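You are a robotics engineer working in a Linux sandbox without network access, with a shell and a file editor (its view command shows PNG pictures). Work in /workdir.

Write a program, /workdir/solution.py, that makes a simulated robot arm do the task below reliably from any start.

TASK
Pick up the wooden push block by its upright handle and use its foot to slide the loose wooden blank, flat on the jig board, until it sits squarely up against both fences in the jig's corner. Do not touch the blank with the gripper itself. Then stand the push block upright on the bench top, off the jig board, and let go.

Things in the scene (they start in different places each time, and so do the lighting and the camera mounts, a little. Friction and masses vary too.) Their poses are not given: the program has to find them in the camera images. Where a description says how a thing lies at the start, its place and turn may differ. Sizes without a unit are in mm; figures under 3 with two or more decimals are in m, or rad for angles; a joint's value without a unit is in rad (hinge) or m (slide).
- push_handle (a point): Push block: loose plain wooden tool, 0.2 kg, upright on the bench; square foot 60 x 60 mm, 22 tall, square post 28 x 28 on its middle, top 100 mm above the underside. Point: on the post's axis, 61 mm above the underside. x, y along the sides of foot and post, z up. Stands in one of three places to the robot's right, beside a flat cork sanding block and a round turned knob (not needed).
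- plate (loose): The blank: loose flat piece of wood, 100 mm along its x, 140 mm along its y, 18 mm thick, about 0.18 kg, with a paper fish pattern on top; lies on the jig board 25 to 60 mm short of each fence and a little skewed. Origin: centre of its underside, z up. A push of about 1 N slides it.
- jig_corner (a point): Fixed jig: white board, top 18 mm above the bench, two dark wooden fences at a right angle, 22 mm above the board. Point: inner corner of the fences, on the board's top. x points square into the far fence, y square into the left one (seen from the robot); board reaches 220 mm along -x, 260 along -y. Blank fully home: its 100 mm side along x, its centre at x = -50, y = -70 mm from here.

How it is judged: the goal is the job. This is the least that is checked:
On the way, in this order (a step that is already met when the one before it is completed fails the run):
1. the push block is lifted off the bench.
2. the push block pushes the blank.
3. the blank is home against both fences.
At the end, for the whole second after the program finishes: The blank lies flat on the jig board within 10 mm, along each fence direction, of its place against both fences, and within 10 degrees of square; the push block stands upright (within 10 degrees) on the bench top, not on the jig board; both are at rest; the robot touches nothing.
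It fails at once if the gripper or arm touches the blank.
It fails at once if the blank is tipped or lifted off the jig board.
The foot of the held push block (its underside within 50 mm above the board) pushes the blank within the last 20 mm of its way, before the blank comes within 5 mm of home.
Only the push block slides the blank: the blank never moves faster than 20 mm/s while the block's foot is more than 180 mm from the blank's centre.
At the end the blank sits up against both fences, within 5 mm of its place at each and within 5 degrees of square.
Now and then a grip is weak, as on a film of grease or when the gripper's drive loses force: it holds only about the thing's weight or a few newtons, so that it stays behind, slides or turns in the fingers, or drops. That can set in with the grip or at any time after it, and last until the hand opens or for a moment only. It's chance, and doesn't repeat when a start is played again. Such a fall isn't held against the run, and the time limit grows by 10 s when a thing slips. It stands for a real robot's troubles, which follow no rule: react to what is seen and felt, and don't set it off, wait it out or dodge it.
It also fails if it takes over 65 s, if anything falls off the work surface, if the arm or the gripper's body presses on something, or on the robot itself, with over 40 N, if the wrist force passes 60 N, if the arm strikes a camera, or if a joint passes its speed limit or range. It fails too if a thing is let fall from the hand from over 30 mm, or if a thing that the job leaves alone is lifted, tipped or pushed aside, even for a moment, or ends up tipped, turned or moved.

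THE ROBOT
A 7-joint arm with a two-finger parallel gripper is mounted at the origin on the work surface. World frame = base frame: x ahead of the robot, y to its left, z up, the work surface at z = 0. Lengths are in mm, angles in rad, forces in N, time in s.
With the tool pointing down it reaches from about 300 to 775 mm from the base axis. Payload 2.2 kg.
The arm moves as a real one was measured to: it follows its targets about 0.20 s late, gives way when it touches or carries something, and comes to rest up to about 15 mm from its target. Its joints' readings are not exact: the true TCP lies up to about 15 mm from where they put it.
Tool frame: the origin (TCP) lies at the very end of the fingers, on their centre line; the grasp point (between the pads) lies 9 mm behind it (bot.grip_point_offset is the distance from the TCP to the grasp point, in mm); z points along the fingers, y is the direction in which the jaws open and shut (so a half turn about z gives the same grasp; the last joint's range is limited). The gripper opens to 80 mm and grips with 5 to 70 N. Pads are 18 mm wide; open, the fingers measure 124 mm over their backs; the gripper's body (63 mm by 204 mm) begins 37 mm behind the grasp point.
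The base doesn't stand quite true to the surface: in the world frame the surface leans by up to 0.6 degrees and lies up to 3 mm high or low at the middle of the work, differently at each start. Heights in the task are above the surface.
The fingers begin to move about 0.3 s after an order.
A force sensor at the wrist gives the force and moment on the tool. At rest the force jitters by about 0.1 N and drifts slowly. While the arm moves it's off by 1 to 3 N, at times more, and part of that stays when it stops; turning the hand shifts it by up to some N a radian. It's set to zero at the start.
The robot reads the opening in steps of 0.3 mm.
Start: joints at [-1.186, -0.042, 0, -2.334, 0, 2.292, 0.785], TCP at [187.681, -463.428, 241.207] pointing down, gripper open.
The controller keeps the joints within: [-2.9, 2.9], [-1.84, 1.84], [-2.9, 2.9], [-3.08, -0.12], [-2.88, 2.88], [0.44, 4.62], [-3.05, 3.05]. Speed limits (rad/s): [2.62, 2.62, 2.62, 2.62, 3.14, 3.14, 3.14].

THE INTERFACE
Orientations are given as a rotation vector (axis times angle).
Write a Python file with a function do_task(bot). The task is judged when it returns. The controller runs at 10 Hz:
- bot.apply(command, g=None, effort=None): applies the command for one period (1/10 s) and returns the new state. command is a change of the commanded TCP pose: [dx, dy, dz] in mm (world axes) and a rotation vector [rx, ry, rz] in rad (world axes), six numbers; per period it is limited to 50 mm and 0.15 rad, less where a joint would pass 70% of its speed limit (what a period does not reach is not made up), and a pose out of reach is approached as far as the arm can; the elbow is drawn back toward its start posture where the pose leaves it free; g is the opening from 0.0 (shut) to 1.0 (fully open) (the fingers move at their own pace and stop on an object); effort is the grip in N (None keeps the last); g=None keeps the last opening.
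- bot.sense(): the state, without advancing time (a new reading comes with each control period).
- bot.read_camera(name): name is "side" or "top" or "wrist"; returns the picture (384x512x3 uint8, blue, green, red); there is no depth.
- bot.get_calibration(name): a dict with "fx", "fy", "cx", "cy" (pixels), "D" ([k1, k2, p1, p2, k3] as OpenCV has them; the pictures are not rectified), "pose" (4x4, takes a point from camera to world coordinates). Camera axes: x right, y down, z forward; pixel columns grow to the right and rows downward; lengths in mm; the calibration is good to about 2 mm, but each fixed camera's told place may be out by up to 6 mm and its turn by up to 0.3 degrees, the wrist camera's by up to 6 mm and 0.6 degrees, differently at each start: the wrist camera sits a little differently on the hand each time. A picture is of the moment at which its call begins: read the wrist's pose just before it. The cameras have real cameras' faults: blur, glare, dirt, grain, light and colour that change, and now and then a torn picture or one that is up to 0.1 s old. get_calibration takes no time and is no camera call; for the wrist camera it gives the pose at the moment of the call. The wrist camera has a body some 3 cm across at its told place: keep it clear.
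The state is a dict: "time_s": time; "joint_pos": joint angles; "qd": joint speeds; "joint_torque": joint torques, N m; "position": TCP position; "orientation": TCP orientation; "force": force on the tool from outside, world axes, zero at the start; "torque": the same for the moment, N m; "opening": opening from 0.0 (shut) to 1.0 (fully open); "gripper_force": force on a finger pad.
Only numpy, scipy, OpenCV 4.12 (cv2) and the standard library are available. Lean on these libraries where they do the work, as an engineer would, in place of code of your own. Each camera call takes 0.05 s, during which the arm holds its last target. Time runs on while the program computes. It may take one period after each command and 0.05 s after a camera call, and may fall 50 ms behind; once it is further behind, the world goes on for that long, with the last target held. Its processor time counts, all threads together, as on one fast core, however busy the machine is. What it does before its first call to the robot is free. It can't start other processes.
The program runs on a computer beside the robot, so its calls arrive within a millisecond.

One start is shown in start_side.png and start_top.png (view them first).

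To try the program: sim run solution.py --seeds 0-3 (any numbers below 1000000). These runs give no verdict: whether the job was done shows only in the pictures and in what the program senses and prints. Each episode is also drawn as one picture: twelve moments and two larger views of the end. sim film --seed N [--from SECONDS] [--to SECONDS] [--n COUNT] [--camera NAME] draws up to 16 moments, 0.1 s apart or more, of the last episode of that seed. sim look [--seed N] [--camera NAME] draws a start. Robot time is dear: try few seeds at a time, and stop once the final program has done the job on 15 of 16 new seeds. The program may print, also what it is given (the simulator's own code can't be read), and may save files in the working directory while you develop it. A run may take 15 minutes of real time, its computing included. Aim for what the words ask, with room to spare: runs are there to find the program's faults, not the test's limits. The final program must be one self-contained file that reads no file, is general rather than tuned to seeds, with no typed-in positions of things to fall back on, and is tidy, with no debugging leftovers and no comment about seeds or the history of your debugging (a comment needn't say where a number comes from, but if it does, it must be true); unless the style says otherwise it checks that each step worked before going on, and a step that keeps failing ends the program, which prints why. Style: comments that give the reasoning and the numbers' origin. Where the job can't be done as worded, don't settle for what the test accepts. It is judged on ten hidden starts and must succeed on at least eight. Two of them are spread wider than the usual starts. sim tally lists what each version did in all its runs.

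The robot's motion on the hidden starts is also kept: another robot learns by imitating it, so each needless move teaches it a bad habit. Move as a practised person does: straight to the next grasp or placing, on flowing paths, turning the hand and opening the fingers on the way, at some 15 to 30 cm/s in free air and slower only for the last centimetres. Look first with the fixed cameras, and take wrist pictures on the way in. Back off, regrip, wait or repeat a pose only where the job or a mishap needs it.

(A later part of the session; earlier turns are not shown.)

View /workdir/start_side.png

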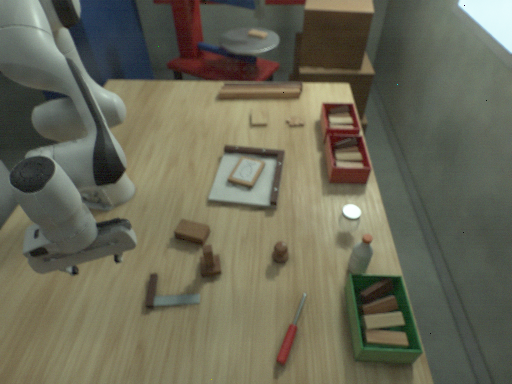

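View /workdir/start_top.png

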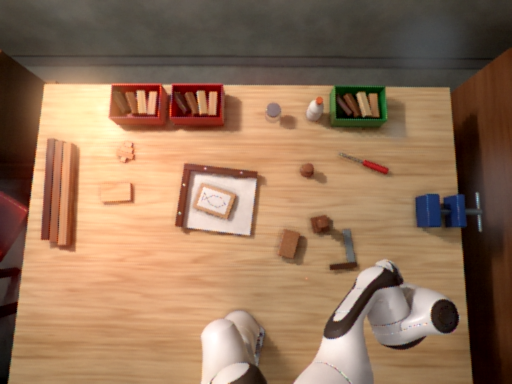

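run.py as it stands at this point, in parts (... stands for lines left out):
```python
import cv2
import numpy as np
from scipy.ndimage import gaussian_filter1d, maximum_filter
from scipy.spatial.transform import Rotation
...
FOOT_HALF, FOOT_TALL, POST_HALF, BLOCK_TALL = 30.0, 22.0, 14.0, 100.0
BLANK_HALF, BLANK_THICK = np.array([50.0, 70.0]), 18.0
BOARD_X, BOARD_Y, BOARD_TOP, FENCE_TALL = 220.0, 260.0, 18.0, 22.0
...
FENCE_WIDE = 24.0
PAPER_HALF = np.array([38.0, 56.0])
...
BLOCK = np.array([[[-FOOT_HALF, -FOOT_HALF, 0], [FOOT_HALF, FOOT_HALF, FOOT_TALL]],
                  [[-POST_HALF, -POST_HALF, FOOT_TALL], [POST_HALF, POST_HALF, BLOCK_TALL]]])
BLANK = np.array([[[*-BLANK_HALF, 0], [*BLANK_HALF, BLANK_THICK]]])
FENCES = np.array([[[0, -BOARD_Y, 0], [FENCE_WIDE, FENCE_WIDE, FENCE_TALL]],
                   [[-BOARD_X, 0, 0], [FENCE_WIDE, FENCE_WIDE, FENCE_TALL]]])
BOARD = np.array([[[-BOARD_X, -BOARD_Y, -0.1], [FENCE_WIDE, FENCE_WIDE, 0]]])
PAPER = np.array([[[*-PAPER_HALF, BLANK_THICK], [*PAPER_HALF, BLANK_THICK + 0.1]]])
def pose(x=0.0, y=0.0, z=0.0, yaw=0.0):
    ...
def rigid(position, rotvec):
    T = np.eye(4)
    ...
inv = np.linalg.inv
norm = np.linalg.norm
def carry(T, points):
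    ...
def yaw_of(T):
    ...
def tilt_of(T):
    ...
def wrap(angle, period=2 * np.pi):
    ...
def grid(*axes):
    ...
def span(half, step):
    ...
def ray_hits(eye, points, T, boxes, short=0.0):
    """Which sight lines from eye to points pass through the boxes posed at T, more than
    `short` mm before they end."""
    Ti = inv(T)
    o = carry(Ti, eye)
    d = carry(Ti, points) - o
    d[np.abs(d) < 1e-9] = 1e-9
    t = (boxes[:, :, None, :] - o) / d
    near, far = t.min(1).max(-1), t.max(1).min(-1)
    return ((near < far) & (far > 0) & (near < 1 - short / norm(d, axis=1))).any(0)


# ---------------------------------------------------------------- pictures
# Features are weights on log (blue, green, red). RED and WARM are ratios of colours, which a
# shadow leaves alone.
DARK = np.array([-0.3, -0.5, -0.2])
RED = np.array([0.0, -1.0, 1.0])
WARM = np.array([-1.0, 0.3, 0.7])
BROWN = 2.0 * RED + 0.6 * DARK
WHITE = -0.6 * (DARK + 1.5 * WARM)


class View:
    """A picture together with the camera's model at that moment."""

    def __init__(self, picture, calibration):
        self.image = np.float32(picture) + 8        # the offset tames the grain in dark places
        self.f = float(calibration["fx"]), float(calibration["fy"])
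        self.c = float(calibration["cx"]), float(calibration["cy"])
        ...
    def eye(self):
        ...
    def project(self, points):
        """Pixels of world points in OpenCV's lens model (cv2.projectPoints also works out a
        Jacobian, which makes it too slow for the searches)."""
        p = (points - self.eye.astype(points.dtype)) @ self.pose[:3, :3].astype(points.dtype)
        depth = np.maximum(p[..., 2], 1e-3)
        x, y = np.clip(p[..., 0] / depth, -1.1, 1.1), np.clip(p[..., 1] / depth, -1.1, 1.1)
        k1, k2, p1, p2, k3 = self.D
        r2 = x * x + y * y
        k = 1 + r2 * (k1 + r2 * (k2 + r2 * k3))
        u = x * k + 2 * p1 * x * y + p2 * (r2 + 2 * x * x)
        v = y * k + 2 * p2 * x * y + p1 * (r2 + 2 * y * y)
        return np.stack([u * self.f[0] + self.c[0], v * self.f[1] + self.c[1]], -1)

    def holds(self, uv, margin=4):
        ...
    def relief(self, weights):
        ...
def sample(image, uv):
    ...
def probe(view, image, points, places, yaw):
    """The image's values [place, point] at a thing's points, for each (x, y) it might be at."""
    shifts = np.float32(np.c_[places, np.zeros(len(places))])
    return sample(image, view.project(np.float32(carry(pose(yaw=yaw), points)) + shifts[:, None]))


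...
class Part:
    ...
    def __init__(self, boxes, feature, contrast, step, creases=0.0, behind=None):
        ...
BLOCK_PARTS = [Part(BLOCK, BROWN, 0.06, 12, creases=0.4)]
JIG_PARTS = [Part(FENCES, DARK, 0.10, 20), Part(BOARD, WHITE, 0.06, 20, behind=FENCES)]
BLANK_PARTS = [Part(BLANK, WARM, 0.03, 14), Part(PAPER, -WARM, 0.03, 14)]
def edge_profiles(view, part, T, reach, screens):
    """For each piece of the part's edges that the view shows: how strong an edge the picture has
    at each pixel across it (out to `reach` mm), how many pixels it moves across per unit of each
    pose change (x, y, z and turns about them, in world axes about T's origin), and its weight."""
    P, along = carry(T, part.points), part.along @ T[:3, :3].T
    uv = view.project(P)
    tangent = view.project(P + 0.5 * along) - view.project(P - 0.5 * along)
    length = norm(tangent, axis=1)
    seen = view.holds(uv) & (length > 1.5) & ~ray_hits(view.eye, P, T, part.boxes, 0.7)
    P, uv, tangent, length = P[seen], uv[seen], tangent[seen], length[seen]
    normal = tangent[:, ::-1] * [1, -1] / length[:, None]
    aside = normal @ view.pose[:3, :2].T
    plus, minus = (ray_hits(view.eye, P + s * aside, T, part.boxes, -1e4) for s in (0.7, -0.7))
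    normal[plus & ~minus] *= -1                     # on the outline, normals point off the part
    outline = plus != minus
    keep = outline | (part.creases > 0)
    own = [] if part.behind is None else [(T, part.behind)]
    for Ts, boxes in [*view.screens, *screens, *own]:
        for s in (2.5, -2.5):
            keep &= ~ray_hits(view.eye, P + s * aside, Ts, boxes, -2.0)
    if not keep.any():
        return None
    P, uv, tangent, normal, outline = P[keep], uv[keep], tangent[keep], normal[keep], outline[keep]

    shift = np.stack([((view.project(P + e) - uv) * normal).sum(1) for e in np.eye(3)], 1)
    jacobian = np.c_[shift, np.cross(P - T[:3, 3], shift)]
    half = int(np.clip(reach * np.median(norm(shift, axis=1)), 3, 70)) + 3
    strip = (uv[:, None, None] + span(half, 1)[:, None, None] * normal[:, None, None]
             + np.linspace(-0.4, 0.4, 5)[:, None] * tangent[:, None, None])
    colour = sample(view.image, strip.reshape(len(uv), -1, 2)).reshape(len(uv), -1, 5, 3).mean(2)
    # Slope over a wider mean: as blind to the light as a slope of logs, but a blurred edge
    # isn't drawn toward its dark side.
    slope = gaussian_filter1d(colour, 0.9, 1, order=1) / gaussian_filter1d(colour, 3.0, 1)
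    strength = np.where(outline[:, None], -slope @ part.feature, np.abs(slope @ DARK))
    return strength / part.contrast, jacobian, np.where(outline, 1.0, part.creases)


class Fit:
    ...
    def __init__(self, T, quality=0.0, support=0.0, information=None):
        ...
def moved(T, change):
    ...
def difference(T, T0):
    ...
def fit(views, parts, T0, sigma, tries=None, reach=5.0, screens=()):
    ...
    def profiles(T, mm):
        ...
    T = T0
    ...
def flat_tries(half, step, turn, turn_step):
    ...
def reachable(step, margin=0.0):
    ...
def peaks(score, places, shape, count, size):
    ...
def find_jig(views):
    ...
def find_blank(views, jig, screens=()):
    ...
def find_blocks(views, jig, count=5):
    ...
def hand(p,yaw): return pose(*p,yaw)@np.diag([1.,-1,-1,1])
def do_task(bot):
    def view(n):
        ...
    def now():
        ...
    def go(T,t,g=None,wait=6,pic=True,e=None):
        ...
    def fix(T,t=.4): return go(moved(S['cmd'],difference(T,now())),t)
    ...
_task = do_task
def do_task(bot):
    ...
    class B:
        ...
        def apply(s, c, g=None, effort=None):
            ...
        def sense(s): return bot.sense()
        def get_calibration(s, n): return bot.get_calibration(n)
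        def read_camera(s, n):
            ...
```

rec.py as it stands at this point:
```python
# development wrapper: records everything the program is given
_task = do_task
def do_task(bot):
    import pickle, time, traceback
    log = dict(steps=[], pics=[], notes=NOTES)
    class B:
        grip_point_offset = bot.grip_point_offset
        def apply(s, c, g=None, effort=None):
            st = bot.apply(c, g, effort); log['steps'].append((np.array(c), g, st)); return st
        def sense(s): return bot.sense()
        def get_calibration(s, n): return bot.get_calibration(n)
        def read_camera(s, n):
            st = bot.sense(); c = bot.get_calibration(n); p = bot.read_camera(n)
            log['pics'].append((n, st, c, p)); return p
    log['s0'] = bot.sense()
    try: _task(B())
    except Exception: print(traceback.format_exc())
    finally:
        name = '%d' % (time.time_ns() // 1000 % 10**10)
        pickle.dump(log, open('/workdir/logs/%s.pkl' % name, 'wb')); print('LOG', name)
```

```bash
cd /workdir; cat > solution.py <<'E'
"""Slide a blank into a jig's corner with a push block, then stand the block on the bench.

The fixed cameras find the jig, the blank and the block. The wrist camera corrects those poses on
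the way in; as it rides on the hand, that also takes out the error of the joint readings. The
foot pushes the blank to the far fence, goes round its corner and pushes it along that fence to
the left one. Each push ends on force. All the while the grip is watched, by feel and by sight.

Units: mm, rad, N, s. Poses are 4x4 matrices. Numbers are from the task's description unless a
comment says otherwise; thresholds and margins are choices, with their reasons beside them.
"""
from collections import deque, namedtuple

import cv2
import numpy as np
from numpy.linalg import inv, norm
from scipy.ndimage import distance_transform_edt, gaussian_filter1d, maximum_filter
from scipy.spatial.transform import Rotation

cv2.setNumThreads(1)

# ------------------------------------------------------------------ the things
FOOT_HALF, FOOT_TALL, POST_HALF, BLOCK_TALL = 30.0, 22.0, 14.0, 100.0
BLANK_HALF, BLANK_THICK = np.array([50.0, 70.0]), 18.0
BOARD_X, BOARD_Y, BOARD_TOP, FENCE_TALL = 220.0, 260.0, 18.0, 22.0
FULL_OPENING = 80.0
FENCE_WIDE, PAPER_HALF = 24.0, np.array([38.0, 56.0])       # measured in wrist pictures

# Each shape is a list of boxes (low corner, high corner) in the thing's own frame.
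# The block's edges are rounded, so its outline lies a little inside its nominal size.
BLOCK = np.array([[[-29.5, -29.5, 1.0], [29.5, 29.5, 20.5]], [[-13.6, -13.6, 20.5], [13.6, 13.6, 99.0]]])
BLANK = np.array([[[*-BLANK_HALF, 0], [*BLANK_HALF, BLANK_THICK]]])
PAPER = np.array([[[*-PAPER_HALF, BLANK_THICK], [*PAPER_HALF, BLANK_THICK + 0.1]]])
FENCES = np.array([[[0, -BOARD_Y, 0], [FENCE_WIDE, FENCE_WIDE, FENCE_TALL]],
                   [[-BOARD_X, 0, 0], [FENCE_WIDE, FENCE_WIDE, FENCE_TALL]]])
BOARD = np.array([[[-BOARD_X, -BOARD_Y, -0.1], [FENCE_WIDE, FENCE_WIDE, 0]]])

# ------------------------------------------------------------------ the way it is done
GRIP_HEIGHT = 67.0      # finger ends above the block's underside: the palm clears the post by 13
GRIP_FORCE = 65.0       # a push at the foot tries to turn the post in the fingers
OPEN = 58.0             # 15 to spare on each side of the post
SKIM = 6.0              # foot above the board: clear of it, with 12 of the blank's 18 covered
STANDOFF = 13.0         # foot to blank before a push
CLUTTER_TALL = 70.0     # allowed for anything else seen on the bench; the knob is the tallest near
FAST, NEAR, PUSHING, FEELING = 250.0, 130.0, 70.0, 28.0     # mm/s
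STOP_FORCE = 4.0        # well over the 1 N that slides the blank
TOUCH_FORCE = 3.0       # the block's 2 N of weight taken off the hand, and a little more
HOME_WITHIN = 3.0       # mm; and
SQUARE_WITHIN = 0.035   # rad: more than this and the blank is pushed again


class GiveUp(Exception):
    """A step keeps failing."""


class Slipped(Exception):
    """The block is no longer held as it was."""


# ------------------------------------------------------------------ geometry
DOWN = np.diag([1.0, -1.0, -1.0, 1.0])      # a hand pointing down, in an upright frame


def pose(x=0.0, y=0.0, z=0.0, yaw=0.0):
    c, s = np.cos(yaw), np.sin(yaw)
    return np.array([[c, -s, 0, x], [s, c, 0, y], [0, 0, 1, z], [0, 0, 0, 1.0]])


def moved(T, change):
    """T shifted by change[:3] and turned about its own origin by change[3:], in world axes."""
    out = T.copy()
    out[:3, 3] += change[:3]
    out[:3, :3] = Rotation.from_rotvec(change[3:]).as_matrix() @ T[:3, :3]
    return out


def difference(T, T0):
    """The change with which `moved` takes T0 to T."""
    return np.r_[T[:3, 3] - T0[:3, 3], Rotation.from_matrix(T[:3, :3] @ T0[:3, :3].T).as_rotvec()]


def median_pose(poses):
    return moved(poses[-1], np.median([difference(T, poses[-1]) for T in poses], 0))


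def at_height(T, z):
    return pose(z=z - T[2, 3]) @ T


def carry(T, points):
    return np.asarray(points, float) @ T[:3, :3].T + T[:3, 3]


def yaw_of(T):
    return np.arctan2(T[1, 0], T[0, 0])


def tilt_of(T):
    return np.arccos(np.clip(T[2, 2], -1, 1))


def grid(*axes):
    return np.stack(np.meshgrid(*axes, indexing="ij"), -1).reshape(-1, len(axes))


def span(half, step):
    return np.arange(-half, half + step / 2, step)


def outside(places, T, boxes):
    """How far each (x, y) lies outside the boxes posed at T, along their sides; inside is < 0."""
    p = carry(inv(T), np.c_[places, np.full(len(places), T[2, 3])])[:, :2]
    return np.maximum(boxes[:, None, 0, :2] - p, p - boxes[:, None, 1, :2]).max(-1).min(0)


def ray_hits(eye, points, T, boxes, short):
    """Which sight lines from eye to points enter the boxes posed at T more than `short` mm
    before their end. A negative `short` looks that far past the points."""
    back = inv(T)
    origin = carry(back, eye)
    d = carry(back, points) - origin
    d[np.abs(d) < 1e-9] = 1e-9
    t = (boxes[:, :, None, :] - origin) / d
    near, far = t.min(1).max(-1), t.max(1).min(-1)
    return ((near < far) & (far > 0) & (near < 1 - short / norm(d, axis=1))).any(0)


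def both_fingers(boxes, gap):
    """Boxes given from one pad's face outward, and their mirror images, in the tool frame."""
    one = np.array(boxes, float) + [0, gap / 2, 0]
    other = one.copy()
    other[:, :, 1] = -one[:, ::-1, 1]
    return np.r_[one, other]


def hand_shape(gap):
    """Fingertips, fingers (their sizes judged from wrist pictures) and the gripper's body."""
    fingers = both_fingers([[[-10, 0, -20], [10, 15, 0]], [[-12, 6, -50], [12, 26, -18]]], gap)
    return np.r_[fingers, [[[-32, -102, -80], [32, 102, -46]]]]


# ------------------------------------------------------------------ pictures
# Features are weights on log (blue, green, red). RED and WARM are ratios of colours, which a
# shadow leaves alone.
DARK = np.array([-0.3, -0.5, -0.2])
RED = np.array([0.0, -1.0, 1.0])
WARM = np.array([-1.0, 0.3, 0.7])
BROWN = 2.0 * RED + 0.6 * DARK
WHITE = -0.6 * (DARK + 1.5 * WARM)


class View:
    """A picture together with the camera's model at that moment."""

    def __init__(self, picture, calibration, scale=1.0):
        # The offset of 8 tames the grain in dark places.
        self.image = cv2.resize(np.float32(picture) + 8, None, fx=scale, fy=scale,
                                interpolation=cv2.INTER_AREA)
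        self.f = [float(calibration[k]) * scale for k in ("fx", "fy")]
        self.c = [(float(calibration[k]) + 0.5) * scale - 0.5 for k in ("cx", "cy")]
        self.D = [float(k) for k in calibration["D"]]
        self.pose = np.array(calibration["pose"], float)
        self.hand = self.hand_shape = None      # set for wrist pictures, which show the fingers

    @property
    def eye(self):
        return self.pose[:3, 3]

    def project(self, points):
        """Pixels of world points in OpenCV's lens model (cv2.projectPoints also works out a
        Jacobian, which the searches have no time for)."""
        p = (points - self.eye.astype(points.dtype)) @ self.pose[:3, :3].astype(points.dtype)
        depth = np.maximum(p[..., 2], 1e-3)
        x, y = np.clip(p[..., 0] / depth, -1.1, 1.1), np.clip(p[..., 1] / depth, -1.1, 1.1)
        k1, k2, p1, p2, k3 = self.D
        r2 = x * x + y * y
        k = 1 + r2 * (k1 + r2 * (k2 + r2 * k3))
        u = x * k + 2 * p1 * x * y + p2 * (r2 + 2 * x * x)
        v = y * k + 2 * p2 * x * y + p1 * (r2 + 2 * y * y)
        return np.stack([u * self.f[0] + self.c[0], v * self.f[1] + self.c[1]], -1)

    def holds(self, uv, margin=4):
        return ((uv > margin) & (uv < np.array(self.image.shape[1::-1]) - 1 - margin)).all(-1)

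    def relief(self, weights):
        """A feature, less its median over a patch wider than the things: what stands out from
        the bench, however it is lit."""
        feature = cv2.transform(np.log(cv2.GaussianBlur(self.image, (0, 0), 1.0)),
                                np.float32(weights)[None])
        small = cv2.resize(feature, None, fx=0.25, fy=0.25, interpolation=cv2.INTER_AREA)
        middle = np.median(small)
        coded = cv2.medianBlur(np.uint8(np.clip((small - middle) * 80 + 128, 0, 255)), 31)
        return feature - cv2.resize(np.float32((coded - 128.0) / 80 + middle), feature.shape[::-1])


def sample(image, uv):
    return cv2.remap(image, np.float32(uv), None, cv2.INTER_LINEAR, borderMode=cv2.BORDER_REPLICATE)


def probe(view, image, points, places, yaw=0.0):
    """The image's values [place, point] at a thing's points, for each (x, y) it might be at."""
    shifts = np.float32(np.c_[places, np.zeros(len(places))])
    return sample(image, view.project(np.float32(carry(pose(yaw=yaw), points)) + shifts[:, None]))


# ------------------------------------------------------------------ fitting outlines
class Part:
    """Boxes of one colour, higher in `feature` than their surroundings. A slope of `contrast`
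    per pixel counts as a clear edge. The boxes' edges are cut into pieces of about `step` mm.
    `creases` is the weight of edges between two visible faces; `behind` are boxes of the same
    thing that can hide this part."""

    def __init__(self, boxes, feature, contrast, step, creases=0.0, behind=None):
        self.boxes, self.feature, self.contrast = boxes, np.float32(feature), contrast
        self.creases, self.behind = creases, behind
        points, along = [], []
        for low, high in boxes:
            size = high - low
            flat = size[2] < 1
            for axis in range(2 if flat else 3):
                count = max(1, round(size[axis] / step))
                shares = [[0, 1], [0, 1], [1] if flat else [0, 1]]
                shares[axis] = (np.arange(count) + 0.5) / count
                points.append(low + grid(*shares) * size)
                along.append(np.tile(np.eye(3)[axis] * size / count, (len(points[-1]), 1)))
        self.points, self.along = np.vstack(points), np.vstack(along)


BLOCK_PARTS = [Part(BLOCK, BROWN, 0.06, 10, creases=0.4)]
JIG_PARTS = [Part(FENCES, DARK + RED, 0.10, 20), Part(BOARD, WHITE, 0.06, 20, behind=FENCES)]
BLANK_PARTS = [Part(BLANK, WARM, 0.03, 14), Part(PAPER, -WARM, 0.03, 14)]

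# A fitted pose, how many pieces of edge the picture bears out there, and what share that is
# of those that should show.
Fit = namedtuple("Fit", "T support quality")


def edge_profiles(view, part, T, reach, screens):
    """For each piece of the part's edges that the view shows: how strong an edge the picture has
    at each pixel across it (out to `reach` mm); how many pixels it moves across per unit of
    each of the six parts of a pose change; and its weight. `screens` are (pose, boxes) of other
    things that may hide it."""
    P, along = carry(T, part.points), part.along @ T[:3, :3].T
    uv = view.project(P)
    tangent = view.project(P + 0.5 * along) - view.project(P - 0.5 * along)
    length = norm(tangent, axis=1)
    seen = view.holds(uv) & (length > 1.5) & ~ray_hits(view.eye, P, T, part.boxes, 0.7)
    P, uv, tangent, length = P[seen], uv[seen], tangent[seen], length[seen]
    normal = tangent[:, ::-1] * [1, -1] / length[:, None]
    aside = normal @ view.pose[:3, :2].T
    plus, minus = (ray_hits(view.eye, P + s * aside, T, part.boxes, -1e4) for s in (0.7, -0.7))
    normal[plus & ~minus] *= -1                 # on the outline, normals point off the part
    outline = plus != minus
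    keep = outline | (part.creases > 0)
    screens = [(*screen, -2.0) for screen in screens]
    if part.behind is not None:
        screens.append((T, part.behind, -2.0))
    if view.hand is not None:                   # even behind an edge, a finger spoils its colours
        screens.append((view.hand, view.hand_shape, -1e4))
    for screen in screens:
        for s in (2.5, -2.5):
            keep &= ~ray_hits(view.eye, P + s * aside, *screen)
    if not keep.any():
        return None
    P, uv, tangent, normal, outline = P[keep], uv[keep], tangent[keep], normal[keep], outline[keep]

    shift = np.stack([((view.project(P + e) - uv) * normal).sum(1) for e in np.eye(3)], 1)
    jacobian = np.c_[shift, np.cross(P - T[:3, 3], shift)]
    half = int(np.clip(reach * np.median(norm(shift, axis=1)), 3, 70)) + 3
    strip = (uv[:, None, None] + span(half, 1)[:, None, None] * normal[:, None, None]
             + np.linspace(-0.4, 0.4, 5)[:, None] * tangent[:, None, None])
    colour = sample(view.image, strip.reshape(len(uv), -1, 2)).reshape(len(uv), -1, 5, 3).mean(2)
    # Slope over a wider mean: as blind to the light as a slope of logs, but a blurred edge
    # is drawn less toward its dark side.
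    slope = gaussian_filter1d(colour, 0.9, 1, order=1) / gaussian_filter1d(colour, 3.0, 1)
    strength = np.where(outline[:, None], -slope @ part.feature, np.abs(slope @ DARK))
    return strength / part.contrast, jacobian, np.where(outline, 1.0, part.creases)


def votes(views, parts, T, tries, reach, screens=()):
    """How much edge the views show under the parts' outline, for each pose change in `tries`."""
    score = np.zeros(len(tries))
    for found in filter(None, (edge_profiles(v, p, T, reach, screens) for v in views for p in parts)):
        strength, jacobian, weight = found
        half = strength.shape[1] // 2
        table = np.pad(np.tanh(np.maximum(strength, 0) / 2) * weight[:, None], ((0, 0), (1, 1)))
        at = np.clip(np.int32(np.float32(tries) @ np.float32(jacobian.T) + (half + 1.5)), 0, 2 * half + 2)
        score += table[np.arange(len(weight)), at].sum(1)
    return score


def fit(views, parts, T0, spread, tries=None, reach=0.0, screens=()):
    """Fit a thing's pose to its edges in the views. `spread` is how far T0 may be out: six
    standard deviations (0: exact), or rows that are each a pose change of one standard
    deviation. `tries` are pose changes, of up to `reach` mm, to search among first."""
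    spread = np.diag(spread) if np.ndim(spread) == 1 else np.asarray(spread)
    prior = inv(spread.T @ spread + np.diag([1e-4] * 3 + [1e-8] * 3))
    T = T0
    if tries is not None:
        cost = 0.1 * (tries @ prior * tries).sum(1)
        T = moved(T, tries[np.argmax(votes(views, parts, T, tries, reach, screens) - cost)])
    for gates in ((3.0, 2.0), (1.5, 1.0)):      # mm within which edges are matched, narrowing
        found = list(filter(None, (edge_profiles(v, p, T, 6.0, screens) for v in views for p in parts)))
        if not found:
            return Fit(T, 0.0, 0.0)
        change, so_far = np.zeros(6), difference(T, T0)
        for gate in gates:
            normal, pull, support, total = prior.copy(), -prior @ so_far, 0.0, 0.0
            for strength, jacobian, weight in found:
                rows, half = np.arange(len(weight)), strength.shape[1] // 2
                width = np.maximum(gate * norm(jacobian[:, :3], axis=1), 0.3 + 0.5 * gate)
                miss = (span(half - 1, 1) - (jacobian @ change)[:, None]) / width[:, None]
                left, mid, right = strength[:, :-2], strength[:, 1:-1], strength[:, 2:]
                peak = (mid >= left) & (mid > right) & (mid > 0)
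                merit = peak * np.tanh(mid) * np.exp(-0.5 * miss ** 2)
                k = merit.argmax(1)
                a, b, c = left[rows, k], mid[rows, k], right[rows, k]
                offset = k + 1 - half + np.clip(0.5 * (c - a) / np.maximum(2 * b - a - c, 1e-6), -1, 1)
                trust = weight * merit[rows, k]
                normal += jacobian.T @ (jacobian * trust[:, None])
                pull += jacobian.T @ (trust * offset)
                support, total = support + trust.sum(), total + weight.sum()
            change = np.linalg.solve(normal, pull)
        T = moved(T, change)
    return Fit(T, support, support / total)


def level_tries(half, step, turn=0.0, turn_step=1.0, rise=0.0, rise_step=1.0):
    """Pose changes that keep a thing level: shifts, turns about the vertical, rises."""
    return grid(span(half, step), span(half, step), span(rise, rise_step), [0], [0], span(turn, turn_step))


# ------------------------------------------------------------------ finding things
def bench_grid(step):
    """Places ahead of the robot, and the grid's shape."""
    xs, ys = np.arange(150, 900, step), np.arange(-700, 600, step)
    return grid(xs, ys), (len(xs), len(ys))


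def in_reach(places, margin=0.0):
    radius = norm(places, axis=1)
    return (radius > 300 - margin) & (radius < 775 + margin)


def find_jig(views):
    """The jig, a dark L around a white board, as each of the fixed cameras sees it."""
    places, _ = bench_grid(14)
    places = places[in_reach(places, 100)]
    mid, top = FENCE_WIDE / 2, BOARD_TOP + FENCE_TALL
    fence = np.r_[grid([mid], np.linspace(-240, 0, 5), [top]), grid(np.linspace(-200, -50, 4), [mid], [top])]
    bench = (fence + np.where(fence[:, :1] == mid, [40, 0, 0], [0, 40, 0]))[::2]
    board = np.r_[grid([-195], [-60, -140, -230], [BOARD_TOP]), grid([-50, -120], [-235], [BOARD_TOP])]
    yaws = span(0.72, 0.12)
    score = np.zeros((len(yaws), len(places)))
    for view in views:
        dark, cool = np.tanh(view.relief(DARK) / 0.6), np.tanh(view.relief(-WARM) / 0.2)
        for row, yaw in zip(score, yaws):
            row += (probe(view, dark, fence, places, yaw).mean(1)
                    - np.abs(probe(view, dark, bench, places, yaw)).mean(1) / 2
                    + probe(view, cool, board, places, yaw).mean(1) / 2)
    k, i = np.unravel_index(score.argmax(), score.shape)
    return [fit([view], JIG_PARTS, pose(*places[i], BOARD_TOP, yaws[k]), [30, 30, 0, 0, 0, 0.2],
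                level_tries(24, 3, 0.12, 0.02), 45) for view in views]


def find_blank(views, jig, screens=()):
    """The blank, anywhere from home to 100 mm short of each fence and turned by up to 0.5."""
    fits = [fit(views, BLANK_PARTS, jig @ pose(*(-BLANK_HALF - 45), 0, yaw), [60, 60, 0, 0, 0, 0.4],
                level_tries(54, 3, 0.16, 0.04), 85, [(jig, FENCES), *screens]) for yaw in (-0.33, 0, 0.33)]
    return max(fits, key=lambda f: f.support)


def find_block(views):
    """The push block upright on the bench. Of the five places that look most like a brown foot
    under a brown post, its outline fits one; that tells it from the knob and the cork block."""
    places, shape = bench_grid(7)
    ok = in_reach(places, 30)
    body = np.r_[grid([-17, 17], [-17, 17], [15]), grid([0], [0], [35, 55, 75, 90])]
    angles = np.arange(8) * np.pi / 4
    ring = np.c_[58 * np.cos(angles), 58 * np.sin(angles), np.full(8, 10)]
    score = np.where(ok, 0.0, -9.0)
    for view in views:
        brown = np.tanh(view.relief(BROWN) / 0.4)
        on = probe(view, brown, body, places[ok])
        score[ok] += (on.mean(1) + on.min(1)) / 2 - 0.7 * np.abs(probe(view, brown, ring, places[ok])).mean(1)
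    tops = np.flatnonzero(score == maximum_filter(score.reshape(shape), 5).ravel())
    fits = [fit(views, BLOCK_PARTS, pose(*places[i], 0, yaw), [20, 20, 0, 0, 0, 0.5],
                level_tries(12, 2, 0.24, 0.08), 20)
            for i in tops[np.argsort(-score[tops])[:5]] for yaw in (-0.52, 0, 0.52)]
    return max(fits, key=lambda f: f.quality)


class Clutter:
    """How far it is from any place to the nearest thing on the bench, the jig and the push block
    left out. Whatever stands out from the wood in the top picture counts as a thing."""
    CELL = 4

    def __init__(self, top, jig, block):
        self.places, shape = bench_grid(self.CELL)
        uv = top.project(np.c_[self.places, np.zeros(len(self.places))]).reshape(*shape, 2)
        taken = ((sample(top.relief(DARK), uv) > 0.3) | (np.abs(sample(top.relief(WARM), uv)) > 0.2)
                 | (sample(top.relief(RED), uv) > 0.1))
        points = np.c_[self.places, np.zeros(len(self.places))]
        grown = BLOCK + np.array([-6, 6])[:, None]
        own = (outside(self.places, jig, BOARD) < 12) | ray_hits(top.eye, points, block, grown, 0.0)
        taken = cv2.morphologyEx(np.uint8(taken & ~own.reshape(shape)), cv2.MORPH_OPEN, np.ones((3, 3)))
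        self.distance = distance_transform_edt(taken == 0) * self.CELL

    def room(self, places):
        cell = np.int32(np.round((places - self.places[0]) / self.CELL))
        cell = np.clip(cell, 0, np.array(self.distance.shape) - 1)
        return self.distance[cell[..., 0], cell[..., 1]]


# ------------------------------------------------------------------ the arm
class Arm:
    """Flowing motion. A lead pose runs along straight lines from goal to goal; the arm is sent
    its running mean, which rounds the corners and ramps the speed. The arm sags and sticks by
    several mm, so what it is seen to miss by is fed back."""
    SMOOTHING = 4       # periods in the running mean
    TURN_RATE = 1.0     # rad/s
    GAIN = 0.22         # per period; about 0.55 would ring, with the arm 2 to 3 periods late

    def __init__(self, bot):
        self.bot, self.state = bot, bot.sense()
        self.sent = self.pose
        self.lead = difference(self.sent, DOWN)
        self.leads = deque([self.lead] * self.SMOOTHING, self.SMOOTHING)
        self.trail = deque([(self.time, self.lead)], 8)
        self.bias = np.zeros(6)
        self.forces = deque([np.zeros(3)] * 3, 3)
        self.spare = 0.1                # s of travel that the lead still has in this period
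        self.gap = FULL_OPENING
        self.watch = lambda: None       # called after each period

    @property
    def time(self):
        return self.state["time_s"]

    @property
    def pose(self):
        return moved(np.eye(4), np.r_[self.state["position"], self.state["orientation"]])

    @property
    def opening(self):
        return self.state["opening"] * FULL_OPENING

    def tick(self, pressing=None):
        """One period. Along `pressing` the arm is left to give way."""
        self.leads.append(self.lead)
        wanted, before = np.mean(self.leads, 0), self.time
        change = difference(moved(moved(DOWN, wanted), self.bias), self.sent)
        change /= max(1.0, norm(change[:3]) / 45, norm(change[3:]) / 0.14)
        self.sent = moved(self.sent, change)
        self.state = self.bot.apply(change, self.gap / FULL_OPENING, GRIP_FORCE)
        self.spare = min(self.time - before, 0.15)
        self.forces.append(self.state["force"])
        self.trail.append((self.time, wanted))

        # The lag differs with the direction, so compare with the nearest of the recent targets.
        times, targets = map(np.array, zip(*self.trail))
        past = np.array([np.interp(self.time - np.arange(0.14, 0.3, 0.02), times, k) for k in targets.T]).T
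        nearest = past[norm(past[:, :3] - self.state["position"], axis=1).argmin()]
        miss = difference(moved(DOWN, nearest), self.pose)
        if pressing is not None:
            miss[:3] -= pressing * (miss[:3] @ pressing)
        speed = norm(past[0, :3] - past[-1, :3]) / 0.14
        limit = np.array([16.0] * 3 + [0.05] * 3)
        self.bias = np.clip(self.bias + self.GAIN / (1 + (speed / 120) ** 2) * miss, -limit, limit)
        self.watch()

    def move(self, goal, speed, pressing=None, stop_at=None):
        """Run the lead to goal(), which may change on the way as things are seen better. The arm
        is then still under way, so the next move flows on from this one. With `stop_at`, halt
        and return True once the force against `pressing` has grown by that much."""
        resting = np.median(self.forces, 0)
        target = difference(goal(), DOWN)
        while True:
            left = target - self.lead
            needs = max(norm(left[:3]) / speed, norm(left[3:]) / self.TURN_RATE)
            if needs <= self.spare:
                self.lead, self.spare = target, self.spare - needs
                return False
            self.lead = self.lead + left * self.spare / needs
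            self.tick(pressing)
            if stop_at and (resting - self.state["force"]) @ pressing > stop_at:
                self.halt()
                return True
            newer = difference(goal(), DOWN)
            self.lead, target = self.lead + newer - target, newer

    def halt(self):
        self.lead = self.trail[-1][1]
        self.leads.extend([self.lead] * self.SMOOTHING)

    def stay(self, goal, until, seconds, pressing=None):
        """Keep to goal() until until() holds; False if it doesn't in that time."""
        end = self.time + seconds
        while not until():
            if self.time > end:
                return False
            self.lead = difference(goal(), DOWN)
            self.tick(pressing)
        return True

    def here(self):
        """The present lead pose, as a goal."""
        T = moved(DOWN, self.lead)
        return lambda: T

    def off(self, T):
        """Where the TCP is in the frame T."""
        return carry(inv(T), self.state["position"])


# ------------------------------------------------------------------ the job
UP = np.array([0.0, 0.0, 1.0])


class Job:
    def __init__(self, bot):
        self.bot, self.arm = bot, Arm(bot)
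        self.arm.watch = self.watch
        self.mount_error = np.zeros(3)  # of the wrist camera, in the tool frame
        self.grip = None                # the block in the tool frame, while it is held
        self.guarding = False           # whether a slip interrupts the move under way
        self.on_view = None             # what to do with the wrist pictures taken on the way
        self.next_look = 0.0
        self.home = False

    # ---- seeing
    def view(self, name):
        calibration = self.bot.get_calibration(name)
        if name != "wrist":
            return View(self.bot.read_camera(name), calibration)
        # Near things are out of focus; at half size their edges are as sharp as the fit expects.
        view = View(self.bot.read_camera(name), calibration, 0.5)
        view.hand, view.hand_shape = self.arm.pose, hand_shape(self.arm.opening)
        view.pose[:3, 3] -= view.hand[:3, :3] @ self.mount_error
        return view

    def survey(self):
        """Find everything in the fixed cameras. A torn picture fits badly; then look again."""
        for _ in range(4):
            views = [self.view("top"), self.view("side")]
            jigs = find_jig(views)
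            jig = median_pose([f.T for f in jigs])
            for view, seen in zip(views, jigs):     # make the two cameras agree at the jig
                view.pose[:3, 3] += jig[:3, 3] - seen.T[:3, 3]
            blank, block = find_blank(views, jig), find_block(views)
            apart = difference(jigs[0].T, jigs[1].T)
            if (norm(apart[:3]) < 30 and abs(apart[5]) < 0.03 and min(f.quality for f in jigs) > 0.25
                    and blank.quality > 0.25 and block.quality > 0.38):
                break
        else:
            raise GiveUp("the fixed cameras don't show the jig, the blank and the push block")
        self.jig, self.block = jig, block.T
        self.blank = inv(jig) @ blank.T             # kept in the jig's frame
        self.clutter = Clutter(views[0], jig, block.T)
        self.surveyed_jig, self.jig_sights, self.board_heights = jig, [], []

    def calibrate_wrist(self):
        """The pads' place on the hand is known, so their picture shows where the camera sits."""
        gap = self.arm.opening
        pads = Part(both_fingers([[[-8, 1, -18], [8, 9, -0.5]]], gap), DARK - 1.5 * WARM, 0.1, 3,
                    behind=both_fingers([[[-12, 10, -50], [12, 30, 2]]], gap))
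        for _ in range(3):
            view = self.view("wrist")
            hand, view.hand = view.hand, None
            seen = fit([view], [pads], hand, [4, 4, 4, 0, 0, 0], level_tries(8, 1, rise=8), 14)
            if seen.quality > 0.55:
                self.mount_error = (inv(hand) @ seen.T)[:3, 3]
                return
        print("The pads can't be made out; going on with the wrist camera's told place.")

    def watch(self):
        """After each period: feel the grip, and now and then take a wrist picture."""
        if self.guarding:
            self.feel_grip()
        if (self.guarding or self.on_view) and self.arm.time >= self.next_look:
            self.next_look = self.arm.time + (0.2 if self.on_view else 0.4)
            view = self.view("wrist")
            if self.guarding:
                self.see_grip(view)
            if self.on_view:
                self.on_view(view)

    def see_block(self, view):
        """Correct the standing block's pose. The median of three sights drops a stale picture."""
        if not view.holds(view.project(carry(self.block, [[0, 0, 0], [0, 0, 60]])), 20).all():
            return
        seen = fit([view], BLOCK_PARTS, self.block, [20, 20, 8, 0, 0, 0.15],
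                   level_tries(24, 2, 0.06, 0.06, 8, 4), 34)
        if seen.quality > 0.45 and seen.support > 12:
            self.block_sights.append(seen.T)
            self.block = median_pose(self.block_sights[-3:])

    def block_is_certain(self):
        sights = self.block_sights[-3:]
        return len(sights) > 1 and sorted(norm(T[:3, 3] - self.block[:3, 3]) for T in sights)[1] < 3

    def see_work(self, view):
        """Correct the poses of the jig and the blank; False if the picture doesn't show them."""
        blank, held = self.jig @ self.blank, [(view.hand @ self.grip, BLOCK)]
        if not view.holds(view.project(carry(blank, grid([-45, 45], [-65, 0, 65], [BLANK_THICK])))).any():
            return False
        # Shift the two together first: the fences' shadows can't pass for fences then.
        tries = level_tries(21, 3, rise=6, rise_step=3)
        shift = tries[np.argmax(votes([view], JIG_PARTS, self.jig, tries, 30, [*held, (blank, BLANK)])
                                + votes([view], BLANK_PARTS, blank, tries, 30, [*held, (self.jig, FENCES)]))]
        jig = moved(self.jig, shift)
        seen = fit([view], BLANK_PARTS, moved(blank, shift), [10, 10, 3, 0, 0, 0.1],
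                   level_tries(12, 2, 0.09, 0.03), 20, [*held, (jig, FENCES)])
        if seen.quality < 0.5 or seen.support < 12:
            return False
        # The blank's size in the picture gives the board's height, if both its ends show.
        ends = view.project(carry(seen.T, [[-45, -65, BLANK_THICK], [-45, 65, BLANK_THICK]]))
        if view.holds(ends).all():
            self.board_heights.append(seen.T[2, 3])
        jig = fit([view], JIG_PARTS, at_height(jig, seen.T[2, 3]), [3, 3, 0, 0, 0, 0.01],
                  screens=[*held, (seen.T, BLANK)]).T
        self.blank = at_height(inv(jig) @ seen.T, 0.0)
        self.jig_sights.append(jig)
        self.jig = at_height(median_pose(([self.jig] + self.jig_sights)[-3:]), np.median(self.board_heights[-5:]))
        return True

    # ---- watching the grip
    def feel_grip(self):
        if self.arm.opening < 2 * POST_HALF - 6:
            raise Slipped("the block has left the fingers")
        self.weak = self.weak + 1 if self.arm.state["gripper_force"] < 0.6 * GRIP_FORCE else 0
        if self.weak > 1:
            raise Slipped("the fingers have lost their force")

    def fit_in_hand(self, view, grip, slide=0.0, swing=0.0, search=False):
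        """Between two flat pads the block can only slide along its post and swing about the line
        through the pads. Fit those two, starting from the given grip so changed."""
        pads = pose(z=-self.bot.grip_point_offset)
        swung = moved(pads, np.array([0, 0, 0, 0, swing, 0.0])) @ inv(pads)
        T = view.hand @ swung @ grip @ pose(z=-slide)
        axis, arm = view.hand[:3, 1], T[:3, 3] - (view.hand @ pads)[:3, 3]
        ways = np.array([np.r_[T[:3, 2], 0, 0, 0], np.r_[np.cross(axis, arm), axis]])
        spread = np.r_[ways * [[6], [0.1]], np.diag([0.7, 0.7, 0.7, 0.005, 0.005, 0.005])]
        tries = grid(span(8, 1), span(0.12, 0.015)) @ ways if search else None
        seen = fit([view], BLOCK_PARTS, T, spread, tries, 16)
        return Fit(inv(view.hand) @ seen.T, seen.support, seen.quality)

    def search_in_hand(self, view):
        fits = [self.fit_in_hand(view, self.grip_seen.T, slide, swing, True)
                for slide in (0, 14, 28) for swing in (-0.2, 0, 0.2, 0.4)]
        return max(fits, key=lambda f: f.support * f.quality)

    def see_grip(self, view):
        """A slip is a foot that two pictures running show more than 6 mm from where it was."""
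        def shifted(seen):
            return norm(seen.T[:3, 3] - self.grip_seen.T[:3, 3]) > 6

        seen = self.fit_in_hand(view, self.grip_seen.T)
        if not shifted(seen) and seen.quality < 0.75 * self.grip_seen.quality:
            other = self.search_in_hand(view)
            if other.support * other.quality > 1.5 * seen.support * seen.quality:
                seen = other
        self.doubts = self.doubts + 1 if shifted(seen) else 0
        if self.doubts > 1:
            raise Slipped("the block has moved in the fingers")
        if self.doubts:
            self.next_look = 0.0

    # ---- where there is room
    def room(self, places):
        """Distance to the clutter. Its map is in the fixed cameras' frame."""
        return self.clutter.room(places + (self.surveyed_jig - self.jig)[:2, 3])

    def floor(self, places, half):
        """Height of the tallest thing under a foot that reaches `half` along the jig's axes."""
        board = self.jig[2, 3]
        height = np.where(outside(places, self.jig, BOARD) < half, board, board - BOARD_TOP)
        raised = np.minimum(outside(places, self.jig, FENCES), outside(places, self.jig @ self.blank, BLANK))
        height[raised < half] = board + FENCE_TALL
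        height[self.room(places) < 52] = board - BOARD_TOP + CLUTTER_TALL     # foot's corner: 42
        return height

    def standing_place(self, bench_only):
        """The nearest place with room for the block to stand, square to the jig and in its
        frame. A way there that has to rise over something counts as longer."""
        local = grid(np.arange(-420, -30, 10.0), np.arange(-460, 60, 10.0))
        places = carry(self.jig, np.c_[local, np.zeros(len(local))])[:, :2]
        edge, start = outside(places, self.jig, BOARD), self.held()[:2, 3]
        free = (self.floor(places, FOOT_HALF + 8) <= self.jig[2, 3]) & in_reach(places, -25)
        on_bench = (edge > FOOT_HALF + 22) & (self.room(places) > 68)
        ok = np.flatnonzero(free & (on_bench if bench_only else on_bench | (edge < -FOOT_HALF + 8)))
        if not len(ok):
            raise GiveUp("there is no free place to stand the push block")
        ways = start + np.linspace(0, 1, 12)[:, None, None] * (places[ok] - start)
        best = ok[np.argmin(norm(places[ok] - start, axis=1) + 150 * (self.room(ways).min(0) < 52))]
        return pose(*local[best], -BOARD_TOP if edge[best] > 0 else 0.0)

    # ---- moving the block
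    def held(self):
        """The block's pose when the hand is at its lead pose."""
        return self.arm.here()() @ self.grip

    def holding_at(self, block):
        """The goal for the hand that puts the held block at block()."""
        return lambda: block() @ inv(self.grip)

    def travel(self, goal):
        """Carry the block to above goal(), no higher than the things on the way need."""
        start, end = self.held(), goal()
        line = np.linspace(start[:2, 3], end[:2, 3], 25)
        skew = yaw_of(start) - yaw_of(self.jig)
        floor = self.floor(line, FOOT_HALF * (abs(np.cos(skew)) + abs(np.sin(skew))) + 6)
        # Rounded corners and the arm's sag take up to 15 of the 22 allowed over a thing.
        height = np.where(floor > self.jig[2, 3], floor + 22, floor + (SKIM if start[2, 3] > floor[0] + 3 else 22))
        top, last = height.max(), np.flatnonzero(height == height.max())[-1]
        if top > start[2, 3] + 3:
            self.arm.move(self.holding_at(lambda: at_height(start, top)), 0.8 * FAST)
        if top > end[2, 3] + 3 and last < len(line) - 1:
            over = moved(start, difference(end, start) * last / (len(line) - 1))
            self.arm.move(self.holding_at(lambda: at_height(over, top)), FAST)
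            top = height[min(last + 1, len(line) - 1):].max()
        self.arm.move(self.holding_at(lambda: at_height(goal(), max(top, goal()[2, 3]))), FAST)

    def pick(self):
        """Take the standing block by its post."""
        arm = self.arm
        # Of the post's four ways to be gripped, the one that needs the least turning in all.
        between = (yaw_of(arm.pose) + yaw_of(self.jig)) / 2
        quarter = max(range(4), key=lambda k: np.cos(yaw_of(self.block @ pose(yaw=k * np.pi / 2)) - between))
        self.block = self.block @ pose(yaw=quarter * np.pi / 2)

        def above(height):
            return lambda: self.block @ pose(z=height) @ DOWN

        arm.gap, self.block_sights, self.on_view = OPEN, [], self.see_block
        if norm(arm.off(self.block)[:2]) > 10:
            arm.move(above(BLOCK_TALL + 65), FAST)
            arm.move(above(BLOCK_TALL + 18), NEAR)
        if not arm.stay(above(min(arm.off(self.block)[2], BLOCK_TALL + 18)), self.block_is_certain, 2.5):
            self.on_view = None
            return False
        arm.move(above(GRIP_HEIGHT), 90)
        # The fingers start 0.3 s late, so they get their order while the hand is still settling.
        arm.stay(above(GRIP_HEIGHT), lambda: norm((arm.off(self.block) - [0, 0, GRIP_HEIGHT]) / [4, 4, 14]) < 1, 1.5)
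        arm.gap, self.on_view = 0.0, None
        arm.stay(above(GRIP_HEIGHT), lambda: arm.state["gripper_force"] > 0.8 * GRIP_FORCE or arm.opening < 15, 1.2)
        if abs(arm.opening - 2 * POST_HALF) > 4:
            return False

        # The pads centre the post and square it up; the rest stays as it stood.
        grip = difference(inv(arm.pose) @ self.block, DOWN)
        self.grip = moved(DOWN, grip * [1, 0, 1, 0, 1, 0])
        self.grip_seen = self.fit_in_hand(self.view("wrist"), self.grip, search=True)
        if not self.board_heights:      # the bench under the block is a first guess for the board
            self.board_heights.append(self.block[2, 3] + BOARD_TOP)
            self.jig = at_height(self.jig, self.board_heights[0])
        self.weak = self.doubts = 0
        self.guarding, self.next_look = True, arm.time + 0.5
        return True

    def behind_blank(self, axis):
        """Where the foot's centre starts a push along the jig's x (0) or y (1), in its frame."""
        skew = abs(yaw_of(self.blank))
        start = self.blank[:2, 3].copy()
        start[axis] -= BLANK_HALF[axis] / np.cos(skew) + FOOT_HALF * (1 + np.tan(skew)) + STANDOFF
        start[1 - axis] = min(start[1 - axis], -FOOT_HALF - 20)     # well clear of the other fence
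        return start

    def on_board(self, place, height=SKIM):
        """The goal for the hand that holds the foot square to the jig at place()."""
        return self.holding_at(lambda: self.jig @ pose(*place(), height))

    def come_down_behind_blank(self, axis):
        """Bring the foot in from afar, with wrist pictures on the way."""
        arm, sights = self.arm, len(self.jig_sights)
        self.on_view = self.see_work

        def start():
            return self.behind_blank(axis)

        over = BLANK_THICK + 18
        self.travel(lambda: self.jig @ pose(*start(), over))
        arm.move(self.on_board(start, over), NEAR)
        if not arm.stay(self.on_board(start, over), lambda: len(self.jig_sights) > sights + 1, 1.5):
            self.search_blank()
        # The lead is well ahead of the hand: let the foot get over its place before it sinks.
        arm.stay(self.on_board(start, over), lambda: norm(arm.off(self.on_board(start)())[:2]) < 45, 1.0)
        arm.move(self.on_board(start), 70)
        arm.stay(self.on_board(start), lambda: abs(arm.off(self.on_board(start)())[2]) < 15, 1.0)
        self.on_view = None

    def search_blank(self):
        """The blank isn't where it was expected: search the whole board for it."""
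        for _ in range(3):
            view = self.view("wrist")
            self.blank = inv(self.jig) @ find_blank([view], self.jig, [(view.hand @ self.grip, BLOCK)]).T
            if self.see_work(view):
                return
        raise GiveUp("the wrist camera doesn't show the blank")

    def go_round_blank(self, axis):
        """From the end of one push, round the blank's free corner to the start of the other."""
        corners = carry(self.blank, grid([-1, 1], [-1, 1], [0]) * [*BLANK_HALF, 0])
        corner = corners.min(0)[:2] - FOOT_HALF - STANDOFF
        backed = (inv(self.jig) @ self.held())[:2, 3]
        backed[1 - axis] = corner[1 - axis]
        for place, speed in ((backed, NEAR), (corner, 170), (self.behind_blank(axis), NEAR)):
            self.arm.move(self.on_board(lambda: place), speed)

    def push(self, axis):
        """Push the blank to one fence, and see where it has got to. The foot's flat face squares
        it on the way. The foot also drifts toward the other fence, by less than friction can
        drag: that shortens the second push, and during it keeps the blank on the first fence."""
        arm, other = self.arm, 1 - axis
        start, ahead = self.behind_blank(axis), self.jig[:3, axis]
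        gaps = -BLANK_HALF - self.blank[:2, 3]
        end = start.copy()
        end[axis] = -2 * BLANK_HALF[axis] - FOOT_HALF
        end[other] += np.clip(0.2 * (end - start)[axis], 0, max(gaps[other] - 20, 6))
        step = np.eye(2)[axis]
        stopped = (arm.move(self.on_board(lambda: end - 10 * step), PUSHING, ahead, 2 * STOP_FORCE)
                   # The arm gives about 2 mm per N (measured), so the target has to pass the end.
                   or arm.move(self.on_board(lambda: end + 35 * step), FEELING, ahead, STOP_FORCE))
        foot = (inv(self.jig) @ arm.pose @ self.grip)[:2, 3]
        expected = foot + step * (FOOT_HALF + BLANK_HALF[axis])
        self.blank = pose(*np.minimum(expected, -BLANK_HALF))
        if not any(self.see_work(self.view("wrist")) for _ in range(3)):
            self.search_blank()
        return stopped

    def push_home(self):
        """Push along x, then y; again only where the blank is then seen to be short or askew."""
        axis = 1 if self.at_fence(0) and self.pushes else 0
        self.come_down_behind_blank(axis)
        while True:
            self.pushes += 1
            stopped = self.push(axis)
            if stopped and self.at_fence(0) and self.at_fence(1):
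                self.home = True
                self.back_off()
                return
            if self.pushes >= 7:
                raise GiveUp("the blank won't go home; it stays %.0f and %.0f mm short"
                             % tuple(-BLANK_HALF - self.blank[:2, 3]))
            axis = 1 - axis
            self.go_round_blank(axis)

    def at_fence(self, axis):
        return (-BLANK_HALF[axis] - self.blank[axis, 3] < HOME_WITHIN
                and abs(yaw_of(self.blank)) < SQUARE_WITHIN)

    def back_off(self):
        """Draw a low foot straight back from the blank, so that nothing it does next drags it."""
        foot = inv(self.jig) @ self.held()
        away = carry(inv(self.blank), foot[:3, 3])[:2]
        gaps = np.abs(away) - BLANK_HALF - FOOT_HALF
        axis = np.argmax(gaps)
        if foot[2, 3] < BLANK_THICK and gaps[axis] < STANDOFF:
            shift = self.blank[:2, axis] * np.sign(away[axis]) * (STANDOFF - gaps[axis])
            self.arm.move(self.holding_at(lambda: self.jig @ pose(*shift) @ foot), NEAR)

    def put_down(self, place):
        """Stand the block at place(), feeling for the surface, and open the fingers."""
        arm = self.arm

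        def over(height):
            return self.holding_at(lambda: place() @ pose(z=height))

        self.travel(lambda: place() @ pose(z=12))
        arm.stay(arm.here(), lambda: norm(arm.off(over(0)())[:2]) < 25, 1.0)
        arm.move(over(8), 90)
        self.guarding = False           # the landing itself may shift a weakly held block
        if not arm.move(over(-28), FEELING, -UP, TOUCH_FORCE):
            print("The landing wasn't felt.")
        self.block = pose(*(arm.pose @ self.grip)[:2, 3], place()[2, 3], yaw_of(arm.pose))
        self.let_go()

    def let_go(self):
        self.grip, self.guarding, self.on_view, self.arm.gap = None, False, None, OPEN
        self.arm.stay(self.arm.here(), lambda: self.arm.opening > OPEN - 16, 1.5, UP)

    def withdraw(self):
        """Rise clear of the post; True if the block is seen standing on the bench."""
        arm = self.arm
        clear = pose(z=BLOCK_TALL + 35 - arm.off(self.block)[2]) @ arm.here()()
        self.block_sights, self.on_view = [], self.see_block
        arm.move(lambda: clear, 170)
        arm.stay(lambda: clear, lambda: self.block_is_certain() and norm(arm.off(clear)) < 8, 2.0)
        self.on_view = None
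        return self.block_is_certain() and outside(self.block[None, :2, 3], self.jig, BOARD)[0] > FOOT_HALF

    def run(self):
        self.pushes = 0
        self.survey()
        self.calibrate_wrist()
        if not self.pick():
            raise GiveUp("pick")
        self.push_home()
        place = self.standing_place(True)
        self.put_down(lambda: self.jig @ place)
        print(self.withdraw())


def do_task(bot):
    try:
        Job(bot).run()
    except GiveUp as reason:
        print("Giving up:", reason)
E
cat > trace.py <<'E'
NOTES=[]
np.set_printoptions(precision=1,suppress=True,linewidth=170)
def _dd(T,T0=np.eye(4)): return difference(T,T0)*[1,1,1,57.3,57.3,57.3]
def _wrap(name,show,loud=True):
    f=getattr(Job,name)
    def g(self,*a,**k):
        import time
        t=time.process_time()
        try: r=f(self,*a,**k)
        except Slipped as e:
            if name in('feel_grip','see_grip'): print('%.2f SLIP %s'%(self.arm.time,e))
            raise
        m=show(self,r,a)
        if m is not None:
            m='%.2f %s %s'%(self.arm.time,name,m)
            NOTES.append(m+' cpu %.0f'%((time.process_time()-t)*1e3))
            if loud: print(m)
        return r
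    setattr(Job,name,g)
_bl=lambda s:_dd(s.blank,pose(-50,-70))[[0,1,5]]
_wrap('survey',lambda s,r,a:'jig %s blank %s block %s'%(_dd(s.jig)[[0,1,5]],_bl(s),_dd(s.block)[[0,1,5]]))
_wrap('calibrate_wrist',lambda s,r,a:s.mount_error,False)
_wrap('see_block',lambda s,r,a:'%d %s hand %s'%(len(s.block_sights),_dd(s.block_sights[-1]) if s.block_sights else '',s.arm.off(s.block)),False)
_wrap('see_work',lambda s,r,a:'%s %s bl %s foot %s'%(r,_dd(s.jig_sights[-1])[[0,1,2,5]] if r else '',_bl(s),_dd(inv(s.jig)@s.arm.pose@s.grip)),False)
_wrap('fit_in_hand',lambda s,r,a:'%s %.2f %.0f'%(_dd(r.T,DOWN),r.quality,r.support) if len(a)==2 else None,False)
_wrap('feel_grip',lambda s,r,a:None);_wrap('see_grip',lambda s,r,a:None)
_wrap('pick',lambda s,r,a:'%s grip %s seen %s q%.2f z %.1f'%(r,_dd(s.grip,DOWN)[[0,2,4]],_dd(s.grip_seen.T,DOWN)[[0,2,4]],s.grip_seen.quality,s.block[2,3]) if s.grip is not None else r)
_wrap('come_down_behind_blank',lambda s,r,a:'heights %s'%np.array(s.board_heights))
_wrap('push',lambda s,r,a:'%d %s blank %s foot %s F %s'%(a[0],r,_bl(s),_dd(inv(s.jig)@s.arm.pose@s.grip),s.arm.state['force']))
_lg=Job.let_go
def _l(s):
    if s.grip is not None: print('%.2f release foot %s'%(s.arm.time,_dd(inv(s.jig)@s.arm.pose@s.grip)))
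    _lg(s)
Job.let_go=_l
_wrap('withdraw',lambda s,r,a:'%s %s'%(r,_dd(inv(s.jig)@s.block)))
E
cat > go.sh <<'E'
cd /workdir; cat solution.py trace.py $2 rec.py > run.py; sim run run.py --seeds $1 | grep -v printed:
E
cat > notes.py <<'E'
import pickle,sys
print('\n'.join(pickle.load(open('logs/%s.pkl'%sys.argv[1],'rb'))['notes']))
E
sh go.sh 0-1
```

```text
seed 0: ran (12.68 s, 0.33 s of it while the program computed)
  peaks (forces smoothed over 0.04 s; joint_speed as a share of its limit): {'wrist_N': 14.68, 'joint_speed': 0.19}
    0.00 survey jig [627.6 214.8 -14.1] blank [-32.7 -26.7   6.8] block [ 536.6 -136.9  -24.1]
    4.58 pick True grip [-2.6 68.4 -0.2] seen [-2.9 68.4 -0.1] q0.74 z 2.0
    7.38 come_down_behind_blank heights [20.  26.4 28.9 26.7 26.4 26.4]
    9.13 push 0 True blank [ -4.  -24.7   0.5] foot [-132.3  -90.7    3.6   -0.7    0.5    0. ] F [-6.   0.8 -0.9]
    11.33 SLIP the block has moved in the fingers
    Traceback (most recent call last):
      File "/workdir/run.py", line 958, in do_task
        try: _task(B())
             ~~~~~^^^^^
      File "/workdir/run.py", line 905, in do_task
        Job(bot).run()
        ~~~~~~~~~~~~^^
      File "/workdir/run.py", line 897, in run
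        self.push_home()
        ~~~~~~~~~~~~~~^^
      File "/workdir/run.py", line 836, in push_home
        stopped = self.push(axis)
      File "/workdir/run.py", line 916, in g
        try: r=f(self,*a,**k)
               ~^^^^^^^^^^^^^
      File "/workdir/run.py", line 822, in push
        or arm.move(self.on_board(lambda: end + 35 * step), FEELING, ahead, STOP_FORCE))
           ~~~~~~~~^^^^^^^^^^^^^^^^^^^^^^^^^^^^^^^^^^^^^^^^^^^^^^^^^^^^^^^^^^^^^^^^^^^^
      File "/workdir/run.py", line 484, in move
        self.tick(pressing)
        ~~~~~~~~~^^^^^^^^^^
      File "/workdir/run.py", line 469, in tick
        self.watch()
        ~~~~~~~~~~^^
      File "/workdir/run.py", line 583, in watch
        self.see_grip(view)
        ~~~~~~~~~~~~~^^^^^^
      File "/workdir/run.py", line 916, in g
        try: r=f(self,*a,**k)
               ~^^^^^^^^^^^^^
      File "/workdir/run.py", line 664, in see_grip
        raise Slipped("the block has moved in the fingers")
    program.Slipped: the block has moved in the fingers
    
    LOG 3844773655
seed 1: ran (14.15 s, 0.35 s of it while the program computed)
  peaks (forces smoothed over 0.04 s; joint_speed as a share of its limit): {'wrist_N': 7.32, 'joint_speed': 0.25}
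    0.00 survey jig [674.3 191.3  12.7] blank [-48.4 -45.5  -2.4] block [ 563.  -346.3   -1.7]
    4.10 pick True grip [-1.3 65.6  0.4] seen [ 0.7 61.8  2.1] q0.69 z -1.9
    7.15 come_down_behind_blank heights [16.1 18.6 20.7 20.3 20. ]
    9.20 push 0 True blank [ -2.4 -41.6   0. ] foot [-132.4 -106.4    4.6   -0.7    1.1    0.4] F [-5.2 -0.6  0.1]
    Giving up: the wrist camera doesn't show the blank
    LOG 3848584974
seed 0 drawn, picture: /workdir/pics/film_21_0.png
seed 1 drawn, picture: /workdir/pics/film_21_1.png
2 run
```

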